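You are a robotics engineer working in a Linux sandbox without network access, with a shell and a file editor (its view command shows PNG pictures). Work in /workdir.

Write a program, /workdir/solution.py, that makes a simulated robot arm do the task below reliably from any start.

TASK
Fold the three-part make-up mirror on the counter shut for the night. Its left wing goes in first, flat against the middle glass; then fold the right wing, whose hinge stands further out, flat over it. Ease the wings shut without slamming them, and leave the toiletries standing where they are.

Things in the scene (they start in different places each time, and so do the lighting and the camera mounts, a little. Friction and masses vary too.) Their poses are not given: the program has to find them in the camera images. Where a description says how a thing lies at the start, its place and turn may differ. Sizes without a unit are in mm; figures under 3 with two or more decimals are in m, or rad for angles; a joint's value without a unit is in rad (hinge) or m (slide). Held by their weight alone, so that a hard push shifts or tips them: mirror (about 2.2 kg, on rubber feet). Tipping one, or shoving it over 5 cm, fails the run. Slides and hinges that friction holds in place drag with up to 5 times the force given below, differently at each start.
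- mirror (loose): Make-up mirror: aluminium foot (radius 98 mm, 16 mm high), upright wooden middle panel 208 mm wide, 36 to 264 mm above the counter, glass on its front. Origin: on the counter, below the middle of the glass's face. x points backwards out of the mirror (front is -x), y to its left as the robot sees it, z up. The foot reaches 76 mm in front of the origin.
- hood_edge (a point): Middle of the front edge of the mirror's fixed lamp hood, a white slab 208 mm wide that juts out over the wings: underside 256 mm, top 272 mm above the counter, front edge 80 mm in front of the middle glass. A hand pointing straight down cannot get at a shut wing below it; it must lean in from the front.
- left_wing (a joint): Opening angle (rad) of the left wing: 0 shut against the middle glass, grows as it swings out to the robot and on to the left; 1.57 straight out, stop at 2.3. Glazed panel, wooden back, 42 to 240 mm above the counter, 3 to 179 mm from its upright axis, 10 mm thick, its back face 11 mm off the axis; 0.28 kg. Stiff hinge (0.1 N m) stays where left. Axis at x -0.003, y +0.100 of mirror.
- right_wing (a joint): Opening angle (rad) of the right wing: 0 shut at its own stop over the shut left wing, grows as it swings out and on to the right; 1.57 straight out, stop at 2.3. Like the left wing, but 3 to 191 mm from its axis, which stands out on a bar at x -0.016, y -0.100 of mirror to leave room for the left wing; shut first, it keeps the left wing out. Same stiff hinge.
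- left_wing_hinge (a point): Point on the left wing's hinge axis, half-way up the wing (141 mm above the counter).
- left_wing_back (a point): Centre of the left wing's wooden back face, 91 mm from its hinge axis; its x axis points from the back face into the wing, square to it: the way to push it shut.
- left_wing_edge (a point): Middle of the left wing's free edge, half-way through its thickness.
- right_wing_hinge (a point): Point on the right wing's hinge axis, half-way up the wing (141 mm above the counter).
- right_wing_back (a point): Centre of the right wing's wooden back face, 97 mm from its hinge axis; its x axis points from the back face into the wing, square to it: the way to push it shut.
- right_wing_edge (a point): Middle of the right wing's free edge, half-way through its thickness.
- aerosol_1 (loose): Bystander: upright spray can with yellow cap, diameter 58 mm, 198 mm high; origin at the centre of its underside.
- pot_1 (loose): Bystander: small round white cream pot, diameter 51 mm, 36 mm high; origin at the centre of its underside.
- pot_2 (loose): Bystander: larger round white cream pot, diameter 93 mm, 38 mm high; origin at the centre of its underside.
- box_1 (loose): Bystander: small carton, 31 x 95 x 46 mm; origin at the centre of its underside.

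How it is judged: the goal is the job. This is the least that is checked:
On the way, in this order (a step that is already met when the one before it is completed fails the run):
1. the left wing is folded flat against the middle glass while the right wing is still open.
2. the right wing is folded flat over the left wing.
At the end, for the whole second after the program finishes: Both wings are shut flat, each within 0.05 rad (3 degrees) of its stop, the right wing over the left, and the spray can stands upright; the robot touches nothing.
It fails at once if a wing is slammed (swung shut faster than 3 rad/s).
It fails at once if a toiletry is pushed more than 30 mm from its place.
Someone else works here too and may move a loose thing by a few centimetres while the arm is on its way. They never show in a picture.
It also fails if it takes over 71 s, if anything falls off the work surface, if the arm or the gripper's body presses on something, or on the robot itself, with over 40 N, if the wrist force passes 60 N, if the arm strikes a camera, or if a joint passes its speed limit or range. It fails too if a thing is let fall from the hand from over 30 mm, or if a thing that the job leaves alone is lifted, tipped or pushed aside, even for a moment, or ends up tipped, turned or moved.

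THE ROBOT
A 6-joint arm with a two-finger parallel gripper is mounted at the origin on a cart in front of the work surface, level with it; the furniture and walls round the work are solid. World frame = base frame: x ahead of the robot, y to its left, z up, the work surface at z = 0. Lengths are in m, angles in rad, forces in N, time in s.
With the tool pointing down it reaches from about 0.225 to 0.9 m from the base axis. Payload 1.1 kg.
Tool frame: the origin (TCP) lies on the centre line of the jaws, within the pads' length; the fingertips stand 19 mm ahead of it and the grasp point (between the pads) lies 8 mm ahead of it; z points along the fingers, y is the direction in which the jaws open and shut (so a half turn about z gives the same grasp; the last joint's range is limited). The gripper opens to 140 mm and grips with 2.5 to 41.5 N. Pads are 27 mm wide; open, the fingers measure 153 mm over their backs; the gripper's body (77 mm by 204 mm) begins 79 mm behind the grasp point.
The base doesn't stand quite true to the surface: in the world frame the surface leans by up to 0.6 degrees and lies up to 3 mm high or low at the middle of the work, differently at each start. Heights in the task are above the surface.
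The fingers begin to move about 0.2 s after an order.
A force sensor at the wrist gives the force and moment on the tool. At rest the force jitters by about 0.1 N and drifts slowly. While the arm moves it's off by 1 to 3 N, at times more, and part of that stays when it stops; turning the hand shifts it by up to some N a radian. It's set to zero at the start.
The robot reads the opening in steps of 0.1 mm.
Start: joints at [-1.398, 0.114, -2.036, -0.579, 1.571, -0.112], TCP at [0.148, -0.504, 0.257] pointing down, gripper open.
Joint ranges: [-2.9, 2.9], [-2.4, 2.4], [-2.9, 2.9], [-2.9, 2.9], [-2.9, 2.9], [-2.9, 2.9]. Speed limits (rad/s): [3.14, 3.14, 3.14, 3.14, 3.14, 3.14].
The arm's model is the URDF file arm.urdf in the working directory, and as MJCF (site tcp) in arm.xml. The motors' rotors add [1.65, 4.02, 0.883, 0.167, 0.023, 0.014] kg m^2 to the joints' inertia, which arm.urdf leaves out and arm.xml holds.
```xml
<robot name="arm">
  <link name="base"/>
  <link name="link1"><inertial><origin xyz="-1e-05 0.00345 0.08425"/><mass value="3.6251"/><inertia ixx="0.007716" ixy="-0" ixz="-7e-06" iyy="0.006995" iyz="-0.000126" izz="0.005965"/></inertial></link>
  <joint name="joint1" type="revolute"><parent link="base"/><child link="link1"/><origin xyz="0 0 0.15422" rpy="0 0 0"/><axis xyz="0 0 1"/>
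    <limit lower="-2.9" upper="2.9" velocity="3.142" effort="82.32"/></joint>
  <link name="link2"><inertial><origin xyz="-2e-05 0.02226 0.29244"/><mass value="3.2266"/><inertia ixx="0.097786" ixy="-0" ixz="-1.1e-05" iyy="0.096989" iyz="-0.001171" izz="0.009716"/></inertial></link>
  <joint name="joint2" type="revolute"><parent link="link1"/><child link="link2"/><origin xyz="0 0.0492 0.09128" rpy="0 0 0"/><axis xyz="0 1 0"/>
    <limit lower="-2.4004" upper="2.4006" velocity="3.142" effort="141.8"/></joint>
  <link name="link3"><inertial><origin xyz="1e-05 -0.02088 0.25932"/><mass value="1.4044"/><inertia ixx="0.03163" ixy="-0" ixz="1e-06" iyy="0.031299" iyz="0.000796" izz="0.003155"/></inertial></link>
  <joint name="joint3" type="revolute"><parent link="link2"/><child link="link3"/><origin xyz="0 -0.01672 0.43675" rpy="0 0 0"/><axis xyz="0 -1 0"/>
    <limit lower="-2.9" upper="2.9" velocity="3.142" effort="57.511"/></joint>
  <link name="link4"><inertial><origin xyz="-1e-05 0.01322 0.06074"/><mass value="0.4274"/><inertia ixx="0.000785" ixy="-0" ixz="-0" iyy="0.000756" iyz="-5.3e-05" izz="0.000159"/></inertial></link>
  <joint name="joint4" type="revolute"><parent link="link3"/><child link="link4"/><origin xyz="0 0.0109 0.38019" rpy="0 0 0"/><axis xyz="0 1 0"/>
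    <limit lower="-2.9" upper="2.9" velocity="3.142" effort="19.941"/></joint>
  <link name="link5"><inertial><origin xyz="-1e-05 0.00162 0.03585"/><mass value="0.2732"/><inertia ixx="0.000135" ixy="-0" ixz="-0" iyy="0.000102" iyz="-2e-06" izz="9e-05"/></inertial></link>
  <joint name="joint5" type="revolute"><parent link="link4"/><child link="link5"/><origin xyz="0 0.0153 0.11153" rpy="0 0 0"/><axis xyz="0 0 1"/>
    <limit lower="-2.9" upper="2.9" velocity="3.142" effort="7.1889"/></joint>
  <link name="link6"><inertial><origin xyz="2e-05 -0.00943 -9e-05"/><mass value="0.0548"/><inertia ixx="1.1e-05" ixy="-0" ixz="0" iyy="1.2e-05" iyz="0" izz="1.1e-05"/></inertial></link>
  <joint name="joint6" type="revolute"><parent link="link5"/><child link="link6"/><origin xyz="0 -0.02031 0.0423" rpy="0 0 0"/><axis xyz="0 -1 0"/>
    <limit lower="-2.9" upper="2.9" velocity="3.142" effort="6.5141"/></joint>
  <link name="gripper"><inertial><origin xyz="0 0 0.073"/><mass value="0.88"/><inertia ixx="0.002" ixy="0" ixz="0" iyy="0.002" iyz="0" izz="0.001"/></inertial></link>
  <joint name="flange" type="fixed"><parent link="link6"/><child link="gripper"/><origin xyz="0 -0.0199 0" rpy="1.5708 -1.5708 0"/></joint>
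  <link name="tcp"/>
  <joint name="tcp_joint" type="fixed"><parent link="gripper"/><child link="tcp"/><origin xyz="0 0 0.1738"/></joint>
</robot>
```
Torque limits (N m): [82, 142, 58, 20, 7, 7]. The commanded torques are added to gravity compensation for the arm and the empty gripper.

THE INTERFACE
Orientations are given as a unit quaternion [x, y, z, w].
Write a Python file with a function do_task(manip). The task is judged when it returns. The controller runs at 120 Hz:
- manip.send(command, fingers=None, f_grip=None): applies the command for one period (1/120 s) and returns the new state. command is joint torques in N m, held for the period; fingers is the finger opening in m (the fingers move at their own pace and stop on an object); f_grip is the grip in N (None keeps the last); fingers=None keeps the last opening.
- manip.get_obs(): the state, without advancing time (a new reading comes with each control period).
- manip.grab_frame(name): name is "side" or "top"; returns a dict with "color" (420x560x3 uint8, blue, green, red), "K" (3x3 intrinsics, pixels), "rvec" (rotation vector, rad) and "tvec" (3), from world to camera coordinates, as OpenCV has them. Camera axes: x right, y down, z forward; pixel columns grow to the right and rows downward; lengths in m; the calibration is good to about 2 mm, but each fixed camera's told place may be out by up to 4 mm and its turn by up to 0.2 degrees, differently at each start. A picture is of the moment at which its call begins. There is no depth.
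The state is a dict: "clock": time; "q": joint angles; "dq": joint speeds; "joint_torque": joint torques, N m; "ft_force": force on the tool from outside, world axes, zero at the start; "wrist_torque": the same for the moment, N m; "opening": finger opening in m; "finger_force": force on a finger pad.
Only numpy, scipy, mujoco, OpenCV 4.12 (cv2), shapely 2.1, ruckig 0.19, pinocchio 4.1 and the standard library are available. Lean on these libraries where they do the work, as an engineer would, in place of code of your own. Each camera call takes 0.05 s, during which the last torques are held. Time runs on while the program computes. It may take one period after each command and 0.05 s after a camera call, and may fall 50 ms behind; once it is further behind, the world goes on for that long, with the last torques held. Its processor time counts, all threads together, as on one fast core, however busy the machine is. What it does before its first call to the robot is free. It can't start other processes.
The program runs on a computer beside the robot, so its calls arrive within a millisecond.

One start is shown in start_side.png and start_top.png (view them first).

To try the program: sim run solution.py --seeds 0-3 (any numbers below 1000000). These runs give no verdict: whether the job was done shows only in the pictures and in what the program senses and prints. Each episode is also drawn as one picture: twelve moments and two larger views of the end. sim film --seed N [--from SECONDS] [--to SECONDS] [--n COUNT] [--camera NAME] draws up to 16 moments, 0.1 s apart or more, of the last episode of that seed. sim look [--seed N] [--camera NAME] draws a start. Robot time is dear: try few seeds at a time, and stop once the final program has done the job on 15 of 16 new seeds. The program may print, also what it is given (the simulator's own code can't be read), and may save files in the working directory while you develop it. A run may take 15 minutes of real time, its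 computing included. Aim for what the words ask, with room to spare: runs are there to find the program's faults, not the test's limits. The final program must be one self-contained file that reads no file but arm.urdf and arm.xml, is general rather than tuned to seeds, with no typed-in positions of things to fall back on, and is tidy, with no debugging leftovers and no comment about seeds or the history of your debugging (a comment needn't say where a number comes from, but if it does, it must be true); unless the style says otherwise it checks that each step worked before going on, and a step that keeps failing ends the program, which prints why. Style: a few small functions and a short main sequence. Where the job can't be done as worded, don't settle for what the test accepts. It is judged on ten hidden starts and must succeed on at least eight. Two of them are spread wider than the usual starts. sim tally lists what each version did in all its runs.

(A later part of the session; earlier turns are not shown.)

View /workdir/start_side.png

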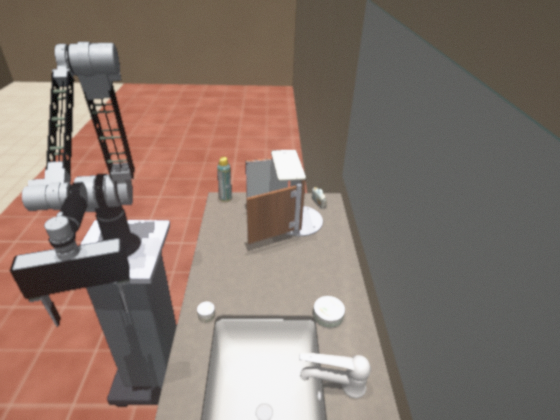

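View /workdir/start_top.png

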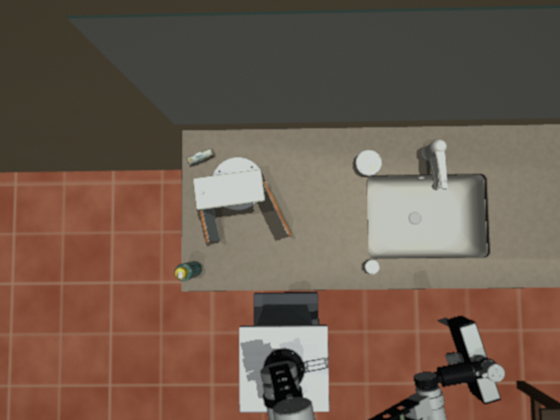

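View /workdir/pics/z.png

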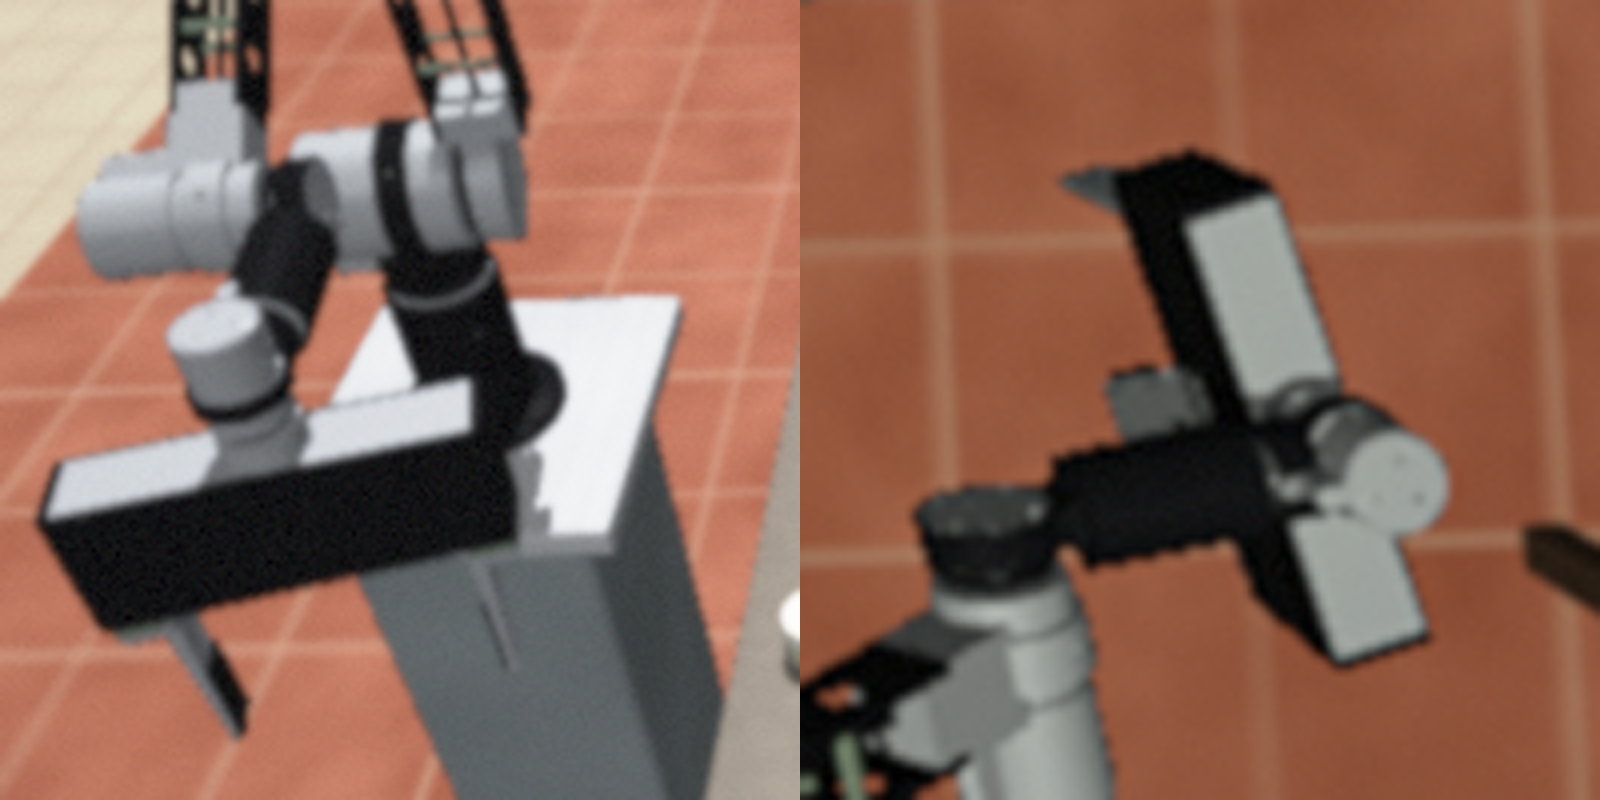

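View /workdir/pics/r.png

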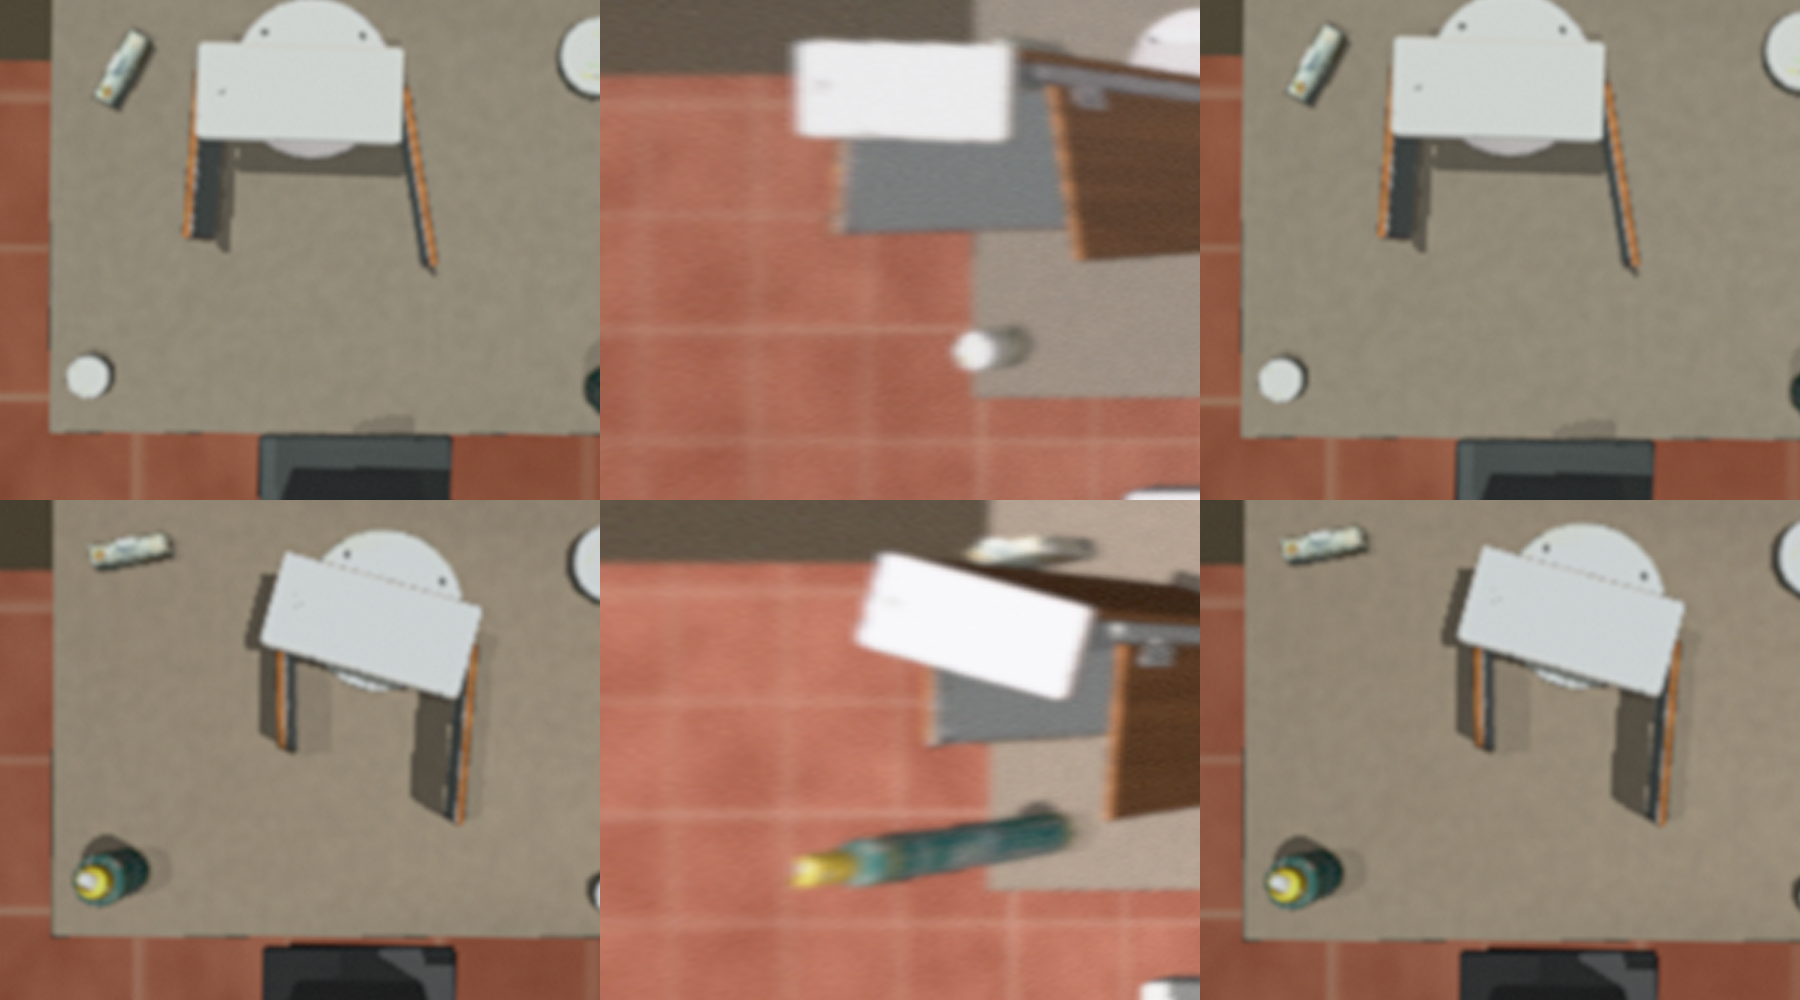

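```bash
cd /workdir; cat > dev/t1.py <<'E'
import numpy as np, mujoco, pickle, cv2
DT=1/120
KP=np.array([1500,2500,1200,300,55,20.]); KD=np.array([90,150,60,12,1.8,.7]); KI=KP*4
class Arm:
    def __init__(s,manip):
        s.m=mujoco.MjModel.from_xml_path('arm.xml'); s.m.opt.gravity[:]=0; s.m.opt.disableflags|=mujoco.mjtDisableBit.mjDSBL_CONSTRAINT; s.d=mujoco.MjData(s.m)
        s.manip=manip; s.o=manip.get_obs(); s.q=s.o['q'].copy(); s.I=np.zeros(6); s.log=[]
    def step(s,q,v=0,a=0):
        s.d.qpos[:]=q; s.d.qvel[:]=v; s.d.qacc[:]=a; mujoco.mj_inverse(s.m,s.d)
        e=q-s.o['q']; s.I+=KI*e*DT
        u=s.d.qfrc_inverse+KP*e+KD*(v-s.o['dq'])+s.I
        s.log.append(np.r_[s.o['clock'],q,e,u-s.d.qfrc_inverse,s.o['ft_force'],s.o['dq']])
        s.o=s.manip.send(u,fingers=0.,f_grip=20); s.q=q
    def move(s,q1,T):
        q0=s.q; n=int(T/DT); D=np.array(q1)-q0
        for t in np.arange(1,n+1)/n:
            s.step(q0+D*(10*t**3-15*t**4+6*t**5),D*(30*t**2-60*t**3+30*t**4)/T,D*(60*t-180*t*t+120*t**3)/T/T)
        for i in range(40): s.step(s.q)
def do_task(manip):
    a=Arm(manip); F=[]
    a.move([-1.398,-.1,-1.5,1.2,0,0],2.5)
    for q in([0,-.3,-1.3,2.14,-1.571,0],[0,0,-.9,.67,0,0],[0,0,-.9,.67,0,1.571]):
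        a.move(q,2.5)
        F.append((a.o['q'],manip.grab_frame('top'),manip.grab_frame('side')))
        for i in range(20): a.step(a.q)
    pickle.dump((F,np.array(a.log)),open('data/t1.pkl','wb'))
E
sim run dev/t1.py --seeds 2; cat > dev/a1.py <<'E'
import pickle,numpy as np,cv2
np.set_printoptions(precision=2,suppress=True,linewidth=200)
F,L=pickle.load(open('data/t1.pkl','rb'))
for r in L[::20]: print('%.2f'%r[0],r[7:13]*1000,r[13:19],r[19:22],r[22:28])
cv2.imwrite('pics/z.png',np.vstack([np.hstack([f[k]['color'] for f in F]) for k in(1,2)]))
E
python dev/a1.py; ls pics
```

View /workdir/pics/z.png

```text
seed 2: ran (13.43 s)
  peaks (forces smoothed over 0.04 s; joint_speed as a share of its limit): {'wrist_N': 0.72, 'joint_speed': 0.43}
seed 2 drawn, picture: /workdir/pics/film_13_2.png
1 run
0.00 [-0. -0.  0.  0. -0.  0.] [ 0.11  0.24 -0.14 -0.01 -0.    0.  ] [0. 0. 0.] [-0. -0.  0.  0.  0. -0.]
0.17 [ 0.04 -0.57  0.67  1.18 -2.05  0.36] [ 0.32 -2.45  1.27  0.45 -0.14  0.01] [-0.    0.31 -0.14] [-0.   -0.01  0.02  0.1  -0.08  0.  ]
0.33 [ 0.03 -0.39  0.35  0.64 -1.22  2.34] [ 0.26 -1.84  1.04  0.52 -0.17  0.08] [ 0.14 -0.31 -0.51] [-0.   -0.04  0.09  0.3  -0.26 -0.  ]
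0.50 [ 0.05 -0.17  0.21  0.46 -1.09  3.87] [ 0.09 -1.79  1.17  0.58 -0.23  0.13] [ 0.2  -0.59 -0.35] [ 0.   -0.07  0.17  0.56 -0.47  0.05]
0.67 [ 0.03 -0.05  0.05  0.4  -1.13  1.69] [ 0.17 -1.61  0.96  0.7  -0.29  0.13] [ 0.59  0.91 -0.6 ] [ 0.   -0.1   0.25  0.82 -0.71  0.06]
0.83 [ 0.06 -0.03  0.11  0.24 -1.08  0.88] [ 0.31 -2.71  1.04  0.67 -0.33  0.14] [ 0.11 -0.82 -0.03] [-0.   -0.12  0.32  1.06 -0.91  0.07]
1.00 [ 0.05 -0.05  0.1   0.2  -0.91  0.44] [ 0.24 -2.33  1.12  0.75 -0.37  0.14] [0.09 0.5  0.41] [ 0.   -0.15  0.38  1.23 -1.05  0.08]
1.17 [ 0.01  0.04 -0.01  0.19 -0.61  0.26] [-0.03 -2.2   1.22  0.77 -0.39  0.14] [-0.57 -0.76 -0.22] [ 0.   -0.16  0.4   1.32 -1.13  0.08]
1.33 [ 0.02  0.04  0.02  0.07 -0.34  0.13] [ 0.18 -2.24  1.42  0.79 -0.37  0.14] [ 0.29 -1.21 -1.88] [ 0.   -0.16  0.4   1.31 -1.14  0.08]
1.50 [-0.02  0.04  0.03 -0.03  0.    0.05] [ 0.16 -2.23  1.25  0.68 -0.37  0.14] [ 0.62 -0.71 -1.26] [ 0.   -0.15  0.37  1.22 -1.04  0.07]
1.67 [ 0.03  0.06 -0.   -0.2   0.36 -0.02] [ 0.58 -1.59  1.16  0.65 -0.32  0.14] [-1.03  0.4  -0.7 ] [-0.   -0.13  0.32  1.04 -0.9   0.06]
1.83 [ 0.01  0.02 -0.08 -0.18  0.64 -0.09] [ 0.07 -1.72  1.11  0.63 -0.29  0.13] [ 0.73 -0.02 -0.71] [ 0.   -0.1   0.24  0.8  -0.68  0.05]
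2.00 [ 0.01 -0.01 -0.06 -0.18  0.89 -0.12] [ 0.22 -1.9   1.46  0.59 -0.23  0.13] [-0.92  0.87 -0.51] [ 0.   -0.07  0.15  0.53 -0.45  0.03]
2.17 [ 0.01 -0.01 -0.09 -0.26  0.96 -0.14] [ 0.24 -1.86  0.98  0.53 -0.17  0.13] [-0.23  0.09 -0.03] [ 0.   -0.03  0.08  0.27 -0.23  0.02]
2.33 [-0.02  0.03 -0.06 -0.24  0.92 -0.15] [ 0.25 -1.63  0.94  0.45 -0.14  0.13] [-0.16  0.25  0.03] [-0.   -0.01  0.02  0.07 -0.06  0.  ]
2.50 [ 0.03  0.06 -0.05 -0.21  0.67 -0.15] [ 0.26 -1.82  0.89  0.41 -0.12  0.13] [-0.09 -0.03 -0.5 ] [ 0.  0.  0.  0.  0. -0.]
2.67 [ 0.    0.04 -0.05 -0.22  0.67 -0.14] [ 0.41 -1.2   0.81  0.35 -0.09  0.12] [-0.05 -0.1  -0.54] [-0. -0.  0.  0. -0. -0.]
2.83 [ 0.02  0.01 -0.05 -0.17  0.68 -0.15] [ 0.18 -1.44  0.99  0.34 -0.06  0.12] [ 0.04  0.04 -0.47] [ 0. -0. -0.  0. -0.  0.]
3.00 [ 0.64 -0.09  0.11  0.13 -0.63 -0.16] [ 1.32 -1.85  0.97  0.4  -0.14  0.12] [-0.17 -0.31 -0.08] [ 0.07 -0.01  0.01  0.05 -0.08 -0.01]
3.17 [ 0.4  -0.05 -0.01  0.12 -0.63 -0.12] [ 1.87 -1.38  1.03  0.48 -0.18  0.12] [-0.3  -0.02 -0.32] [ 0.23 -0.04  0.03  0.16 -0.25 -0.  ]
3.33 [ 0.21  0.07  0.04  0.14 -0.88 -0.14] [ 1.74 -1.68  1.24  0.52 -0.24  0.12] [-0.   -1.01 -0.31] [ 0.44 -0.06  0.06  0.29 -0.47  0.  ]
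3.50 [ 0.29 -0.09  0.1   0.14 -0.94 -0.12] [ 2.18 -1.78  1.34  0.54 -0.28  0.11] [-0.81 -0.1  -0.11] [ 0.65 -0.1   0.09  0.44 -0.71  0.  ]
3.67 [ 0.26  0.02  0.02  0.15 -0.93 -0.14] [ 2.43 -1.66  1.02  0.6  -0.32  0.11] [-0.72 -2.38  0.62] [ 0.84 -0.12  0.12  0.56 -0.91  0.  ]
3.83 [ 0.14 -0.02 -0.03  0.13 -0.75 -0.14] [ 2.49 -1.95  1.11  0.56 -0.36  0.11] [-1.04 -0.21  1.07] [ 0.97 -0.14  0.14  0.65 -1.06  0.  ]
4.00 [ 0.13  0.06  0.06 -0.   -0.57 -0.12] [ 2.58 -2.22  0.94  0.63 -0.38  0.11] [ 1.27  1.26 -0.42] [ 1.04 -0.15  0.15  0.69 -1.13 -0.  ]
4.17 [ 0.15 -0.03  0.01  0.03 -0.29 -0.11] [ 3.01 -1.7   0.95  0.57 -0.38  0.11] [-2.89  0.89  0.39] [ 1.03 -0.15  0.15  0.7  -1.12 -0.  ]
4.33 [ 0.06  0.02  0.01 -0.04 -0.04 -0.14] [ 2.53 -2.4   0.99  0.59 -0.37  0.11] [ 1.67  0.29 -0.69] [ 0.96 -0.13  0.14  0.64 -1.04 -0.  ]
4.50 [-0.1   0.05 -0.02 -0.07  0.3  -0.12] [ 2.35 -2.31  1.17  0.54 -0.32  0.1 ] [-1.77  1.87  1.9 ] [ 0.82 -0.11  0.12  0.55 -0.9  -0.  ]
4.67 [-0.18  0.   -0.02 -0.1   0.58 -0.14] [ 1.86 -2.23  0.91  0.54 -0.29  0.1 ] [0.64 0.72 1.22] [ 0.63 -0.09  0.09  0.42 -0.68  0.  ]
4.83 [-0.21  0.04  0.01 -0.08  0.84 -0.15] [ 1.81 -1.5   0.91  0.5  -0.23  0.1 ] [0.66 0.96 0.01] [ 0.42 -0.06  0.06  0.28 -0.46  0.  ]
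5.00 [-0.2  -0.02 -0.02 -0.12  1.   -0.15] [ 1.63 -1.93  0.7   0.48 -0.17  0.1 ] [-0.91  0.07 -2.02] [ 0.22 -0.03  0.04  0.14 -0.24 -0.  ]
5.17 [-0.14  0.01  0.05 -0.05  0.91 -0.17] [ 1.78 -2.02  1.18  0.44 -0.14  0.1 ] [-0.39 -0.19 -0.49] [ 0.06 -0.01  0.01  0.04 -0.06 -0.  ]
5.33 [-0.17  0.07  0.   -0.09  0.73 -0.15] [ 1.7  -1.78  0.99  0.41 -0.11  0.09] [-0.3  -0.25 -0.34] [-0.  0.  0.  0. -0.  0.]
5.50 [-0.13  0.07 -0.04 -0.06  0.75 -0.14] [ 1.31 -1.38  0.96  0.44 -0.08  0.09] [-0.43 -0.32 -0.25] [ 0. -0. -0. -0. -0. -0.]
5.67 [-0.17  0.06 -0.06 -0.04  0.72 -0.14] [ 1.19 -1.68  0.72  0.42 -0.05  0.09] [-0.36 -0.41 -0.15] [-0.  0.  0. -0. -0. -0.]
5.93 [-0.18  0.07 -0.02 -0.07  0.76 -0.15] [ 0.86 -1.32  0.72  0.39 -0.03  0.09] [-0.38 -0.2  -0.  ] [ 0.  0.  0.  0.  0. -0.]
6.10 [-0.18  0.85  0.02 -2.39  2.84 -0.19] [ 0.93  2.37  0.82 -0.46  0.15  0.08] [-0.56  0.12 -0.55] [-0.    0.01  0.02 -0.08  0.08  0.  ]
6.27 [-0.19  0.8   0.04 -1.28  1.68 -0.16] [ 0.73  2.23  0.91 -0.53  0.18  0.09] [-0.5  -1.23 -0.64] [-0.    0.05  0.07 -0.25  0.26 -0.  ]
6.43 [-0.13  0.26  0.1  -0.71  1.24 -0.12] [ 0.6   2.23  1.17 -0.56  0.22  0.08] [-0.11 -0.06 -0.9 ] [-0.    0.09  0.13 -0.46  0.48 -0.  ]
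6.60 [-0.15  0.12  0.07 -0.46  1.16 -0.11] [ 0.4   1.91  1.31 -0.62  0.28  0.08] [-0.84 -1.36 -1.07] [-0.    0.14  0.18 -0.68  0.71 -0.  ]
6.77 [-0.14  0.06  0.04 -0.37  1.02 -0.17] [ 0.01  2.34  1.25 -0.69  0.33  0.08] [ 1.42  0.78 -0.81] [ 0.    0.18  0.24 -0.88  0.91  0.  ]
6.93 [-0.13  0.1   0.11 -0.24  0.91 -0.11] [ 0.16  2.64  1.28 -0.71  0.36  0.08] [0.35 0.17 0.99] [-0.    0.21  0.28 -1.02  1.06  0.  ]
7.10 [-0.14  0.03  0.09 -0.12  0.6  -0.15] [-0.22  2.77  1.48 -0.7   0.38  0.08] [0.26 0.36 0.3 ] [ 0.    0.22  0.29 -1.09  1.13 -0.  ]
7.27 [-0.16  0.09  0.02 -0.07  0.38 -0.15] [-0.55  2.42  1.33 -0.73  0.38  0.07] [ 0.09 -1.13  1.35] [ 0.    0.22  0.29 -1.08  1.13 -0.  ]
7.43 [-0.16 -0.06 -0.02 -0.    0.03 -0.18] [-0.54  1.7   1.16 -0.7   0.36  0.07] [ 0.03 -0.86  0.44] [-0.    0.21  0.27 -1.01  1.05 -0.  ]
7.60 [-0.18  0.04 -0.    0.08 -0.31 -0.12] [-1.16  1.98  1.32 -0.65  0.32  0.07] [ 0.29 -0.35  0.46] [ 0.    0.18  0.23 -0.86  0.89  0.  ]
7.77 [-0.13  0.   -0.01  0.13 -0.64 -0.12] [-0.44  2.23  1.3  -0.59  0.28  0.07] [-0.89  0.36 -0.39] [-0.    0.13  0.18 -0.66  0.69  0.  ]
7.93 [-0.16 -0.02  0.03  0.2  -0.77 -0.18] [-0.96  2.19  1.11 -0.57  0.23  0.07] [-0.55 -0.41  0.14] [-0.    0.09  0.12 -0.44  0.45  0.  ]
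8.10 [-0.21  0.04 -0.06  0.27 -0.91 -0.13] [-1.19  2.6   0.97 -0.52  0.18  0.07] [ 0.33 -0.29  0.84] [-0.    0.04  0.06 -0.22  0.23 -0.  ]
8.27 [-0.17 -0.07 -0.01  0.14 -0.91 -0.15] [-1.66  2.27  1.04 -0.47  0.13  0.06] [-0.34  0.17 -0.3 ] [ 0.    0.01  0.02 -0.06  0.07 -0.  ]
8.43 [-0.09 -0.06 -0.06  0.08 -0.64 -0.14] [-0.97  1.61  0.98 -0.47  0.12  0.06] [-0.14 -0.05 -0.13] [-0.01  0.   -0.    0.   -0.    0.  ]
8.60 [-0.06 -0.08 -0.04  0.12 -0.62 -0.16] [-1.43  0.94  0.8  -0.35  0.09  0.06] [-0.   -0.17 -0.26] [-0.    0.    0.   -0.01  0.   -0.  ]
8.77 [-0.05 -0.06 -0.04  0.12 -0.66 -0.14] [-1.45  1.67  0.86 -0.42  0.08  0.06] [-0.13 -0.18 -0.49] [-0. -0.  0.  0. -0.  0.]
9.03 [ 0.03 -0.06 -1.02  0.17 -0.71 -0.12] [-1.38  1.48 -0.93 -0.36  0.04  0.06] [-0.11  0.11 -0.6 ] [-0. -0. -0. -0.  0.  0.]
9.20 [ 0.06 -0.1  -0.48  0.22 -0.67  3.45] [-1.52  0.99 -1.08 -0.38  0.02  0.15] [ 0.01  0.07 -0.44] [0.   0.   0.   0.01 0.   0.07]
9.37 [ 0.02 -0.06 -0.22  0.19 -0.66  2.6 ] [-1.22  1.21 -0.72 -0.29  0.    0.17] [-0.12  0.37 -0.11] [-0.   -0.   -0.01  0.   -0.    0.25]
9.53 [ 0.05 -0.06 -0.11  0.17 -0.64  2.59] [-1.39  1.01 -0.93 -0.27 -0.02  0.22] [-0.11 -0.44 -0.09] [ 0.    0.   -0.    0.   -0.    0.47]
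9.70 [ 0.03 -0.05 -0.01  0.13 -0.65  2.61] [-1.27  0.2  -1.   -0.25 -0.05  0.26] [ 0.39 -0.39  0.01] [ 0.    0.    0.    0.   -0.    0.69]
9.87 [ 0.   -0.04  0.03  0.16 -0.64  2.48] [-1.18  1.17 -0.75 -0.22 -0.07  0.3 ] [-0.12  0.13 -0.42] [-0.  -0.  -0.   0.  -0.   0.9]
10.03 [ 0.04 -0.09  0.01  0.2  -0.64  2.11] [-1.21  0.82 -0.82 -0.1  -0.1   0.33] [-0.32  0.69  0.47] [ 0.   -0.   -0.   -0.    0.    1.04]
10.20 [ 0.08 -0.09  0.02  0.16 -0.66  1.47] [-1.02  0.65 -0.94 -0.11 -0.12  0.34] [-0.37 -0.5   0.04] [-0.   -0.    0.   -0.    0.    1.12]
10.37 [ 0.05 -0.09  0.01  0.14 -0.65  0.72] [-0.88  0.81 -0.87 -0.09 -0.14  0.34] [-0.19 -0.55  0.08] [-0.   -0.    0.   -0.   -0.    1.12]
10.53 [ 0.04 -0.07  0.03  0.15 -0.17 -0.14] [-0.98  0.38 -0.79 -0.09 -0.13  0.32] [ 0.03  0.21 -0.4 ] [-0.   -0.   -0.    0.   -0.    1.04]
10.70 [ 0.03 -0.06 -0.    0.15 -0.13 -0.91] [-0.98  0.35 -0.77 -0.03 -0.13  0.29] [ 0.59  0.9  -0.1 ] [-0.   -0.   -0.   -0.   -0.    0.88]
10.87 [ 0.04 -0.06 -0.    0.19 -0.16 -1.66] [-0.84  0.17 -1.16 -0.02 -0.14  0.25] [-0.19 -0.18 -0.12] [-0.   -0.    0.01  0.    0.    0.68]
11.03 [ 0.01 -0.03  0.03  0.13 -0.16 -2.17] [-0.93 -0.1  -0.83 -0.01 -0.14  0.21] [-0.06 -0.2  -0.01] [-0.    0.    0.    0.   -0.    0.45]
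11.20 [-0.   -0.05 -0.02  0.16 -0.15 -2.34] [-0.87 -0.17 -0.69  0.05 -0.15  0.17] [-0.02  0.29  0.4 ] [-0.    0.   -0.    0.    0.    0.23]
11.37 [ 0.04 -0.08 -0.01  0.12  0.28 -2.22] [-1.1   0.65 -0.79  0.12 -0.12  0.14] [-0.05 -0.26  0.12] [ 0.   -0.01 -0.   -0.    0.    0.06]
11.53 [ 0.03 -0.04  0.    0.17  0.26 -1.73] [-0.62  0.14 -0.73  0.12 -0.1   0.12] [-0.21 -0.18  0.03] [-0. -0. -0. -0. -0. -0.]
11.70 [ 0.02 -0.1   0.01  0.17  0.31 -1.73] [-1.01 -0.5  -0.92  0.11 -0.09  0.09] [-0.24 -0.14  0.11] [ 0. -0.  0.  0. -0.  0.]
11.87 [ 0.02 -0.06  0.06  0.13  0.27 -1.74] [-0.98 -0.71 -0.54  0.18 -0.09  0.07] [-0.01 -0.01  0.12] [ 0.  0. -0. -0.  0.  0.]
film_13_2.png
look_1.png
mS.png
mT.png
r.png
z.png
```

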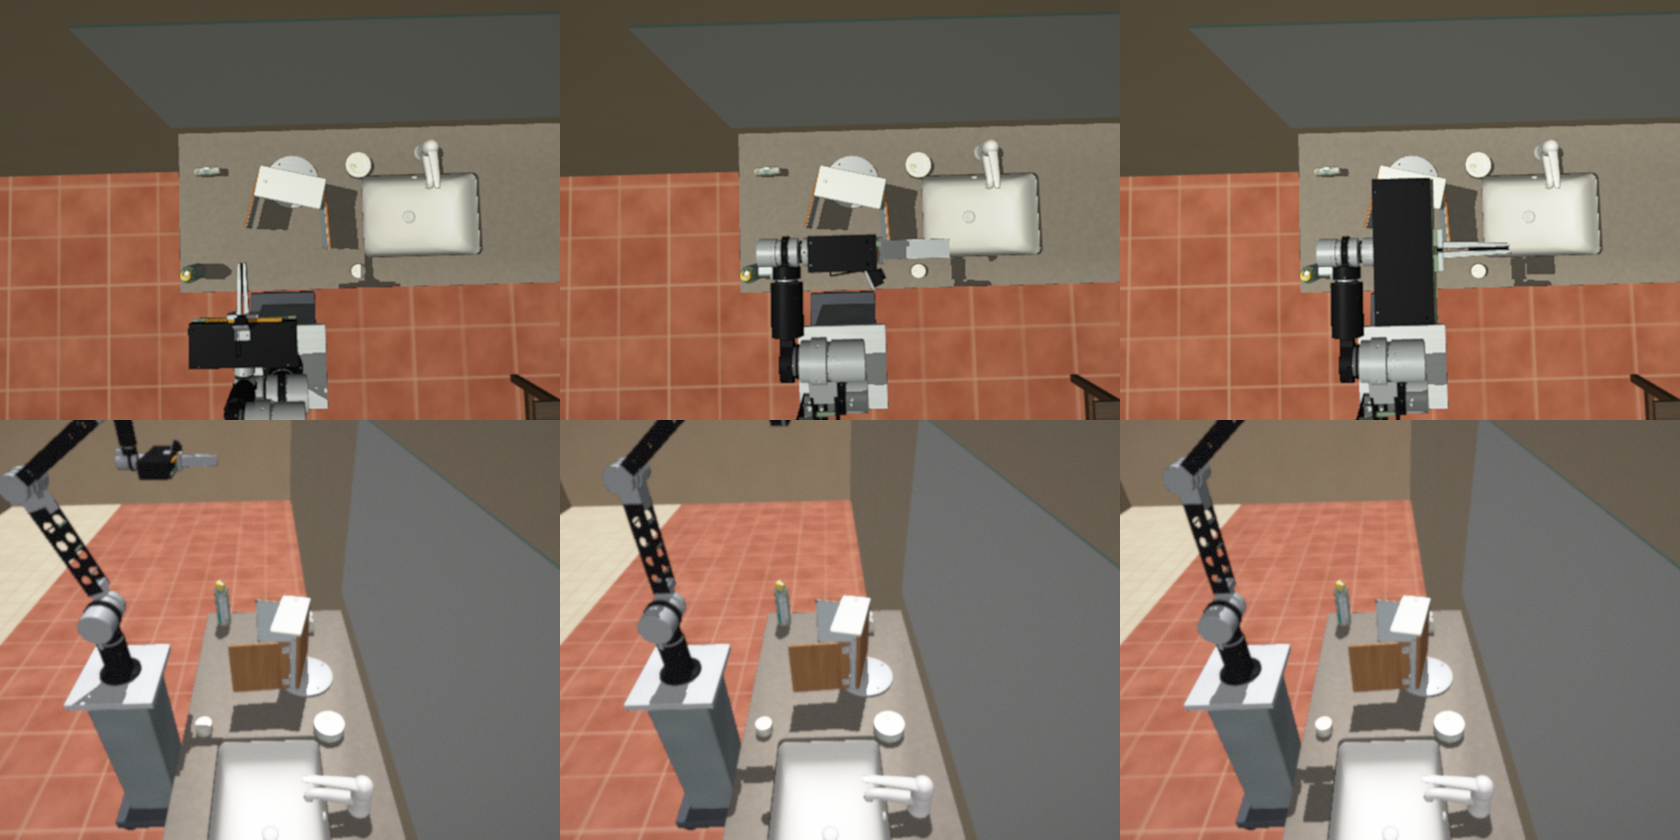

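```bash
cd /workdir; cat > dev/a2.py <<'E'
import pickle,numpy as np,cv2,mujoco
F,L=pickle.load(open('data/t1.pkl','rb'))
m=mujoco.MjModel.from_xml_path('arm.xml');d=mujoco.MjData(m)
out=[]
for k,ax in((1,0),(2,1)):
    q,f,_=F[k]; d.qpos[:]=q; mujoco.mj_kinematics(m,d)
    p=d.site_xpos[0];Rt=d.site_xmat[0].reshape(3,3); print(p,Rt.round(2))
    R=cv2.Rodrigues(f['rvec'])[0]
    H=f['K']@np.c_[R@Rt[:,2],R@Rt[:,ax],R@p+f['tvec']]@np.array([[1/3000,0,-.26],[0,1/3000,-.12],[0,0,1]])
    im=cv2.warpPerspective(f['color'],H,(900,720),flags=cv2.INTER_CUBIC|cv2.WARP_INVERSE_MAP)
    im=(255*(im/255.)**.6).astype(np.uint8)
    for z in range(-260,41,20):
        cv2.line(im,((z+260)*3,0),((z+260)*3,720),(0,160,0) if z else (255,0,0),1); cv2.putText(im,str(z),((z+260)*3,12),0,.4,(255,0,0))
    for y in range(-120,121,20):
        cv2.line(im,(0,(y+120)*3),(900,(y+120)*3),(0,160,0) if y else (255,0,0),1); cv2.putText(im,str(y),(0,(y+120)*3),0,.4,(255,0,0))
    out.append(im)
cv2.imwrite('pics/z.png',np.hstack(out))
d.qpos[:]=F[0][0]; mujoco.mj_kinematics(m,d);print(d.site_xpos[0],d.site_xmat[0].reshape(3,3).round(2))
E
python dev/a2.py
```

View /workdir/pics/z.png

View /workdir/pics/film_13_2.png

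```text
[ 0.45168413 -0.1553079   0.91856924] [[ 1. -0.  0.]
 [ 0. -0. -1.]
 [ 0.  1. -0.]]
[ 0.45169707 -0.15533747  0.91872516] [[-0. -1. -0.]
 [ 0.  0. -1.]
 [ 1. -0.  0.]]
[0.4050598  0.05894398 0.71471754] [[ 0. -0.  1.]
 [ 0.  1.  0.]
 [-1.  0.  0.]]
```

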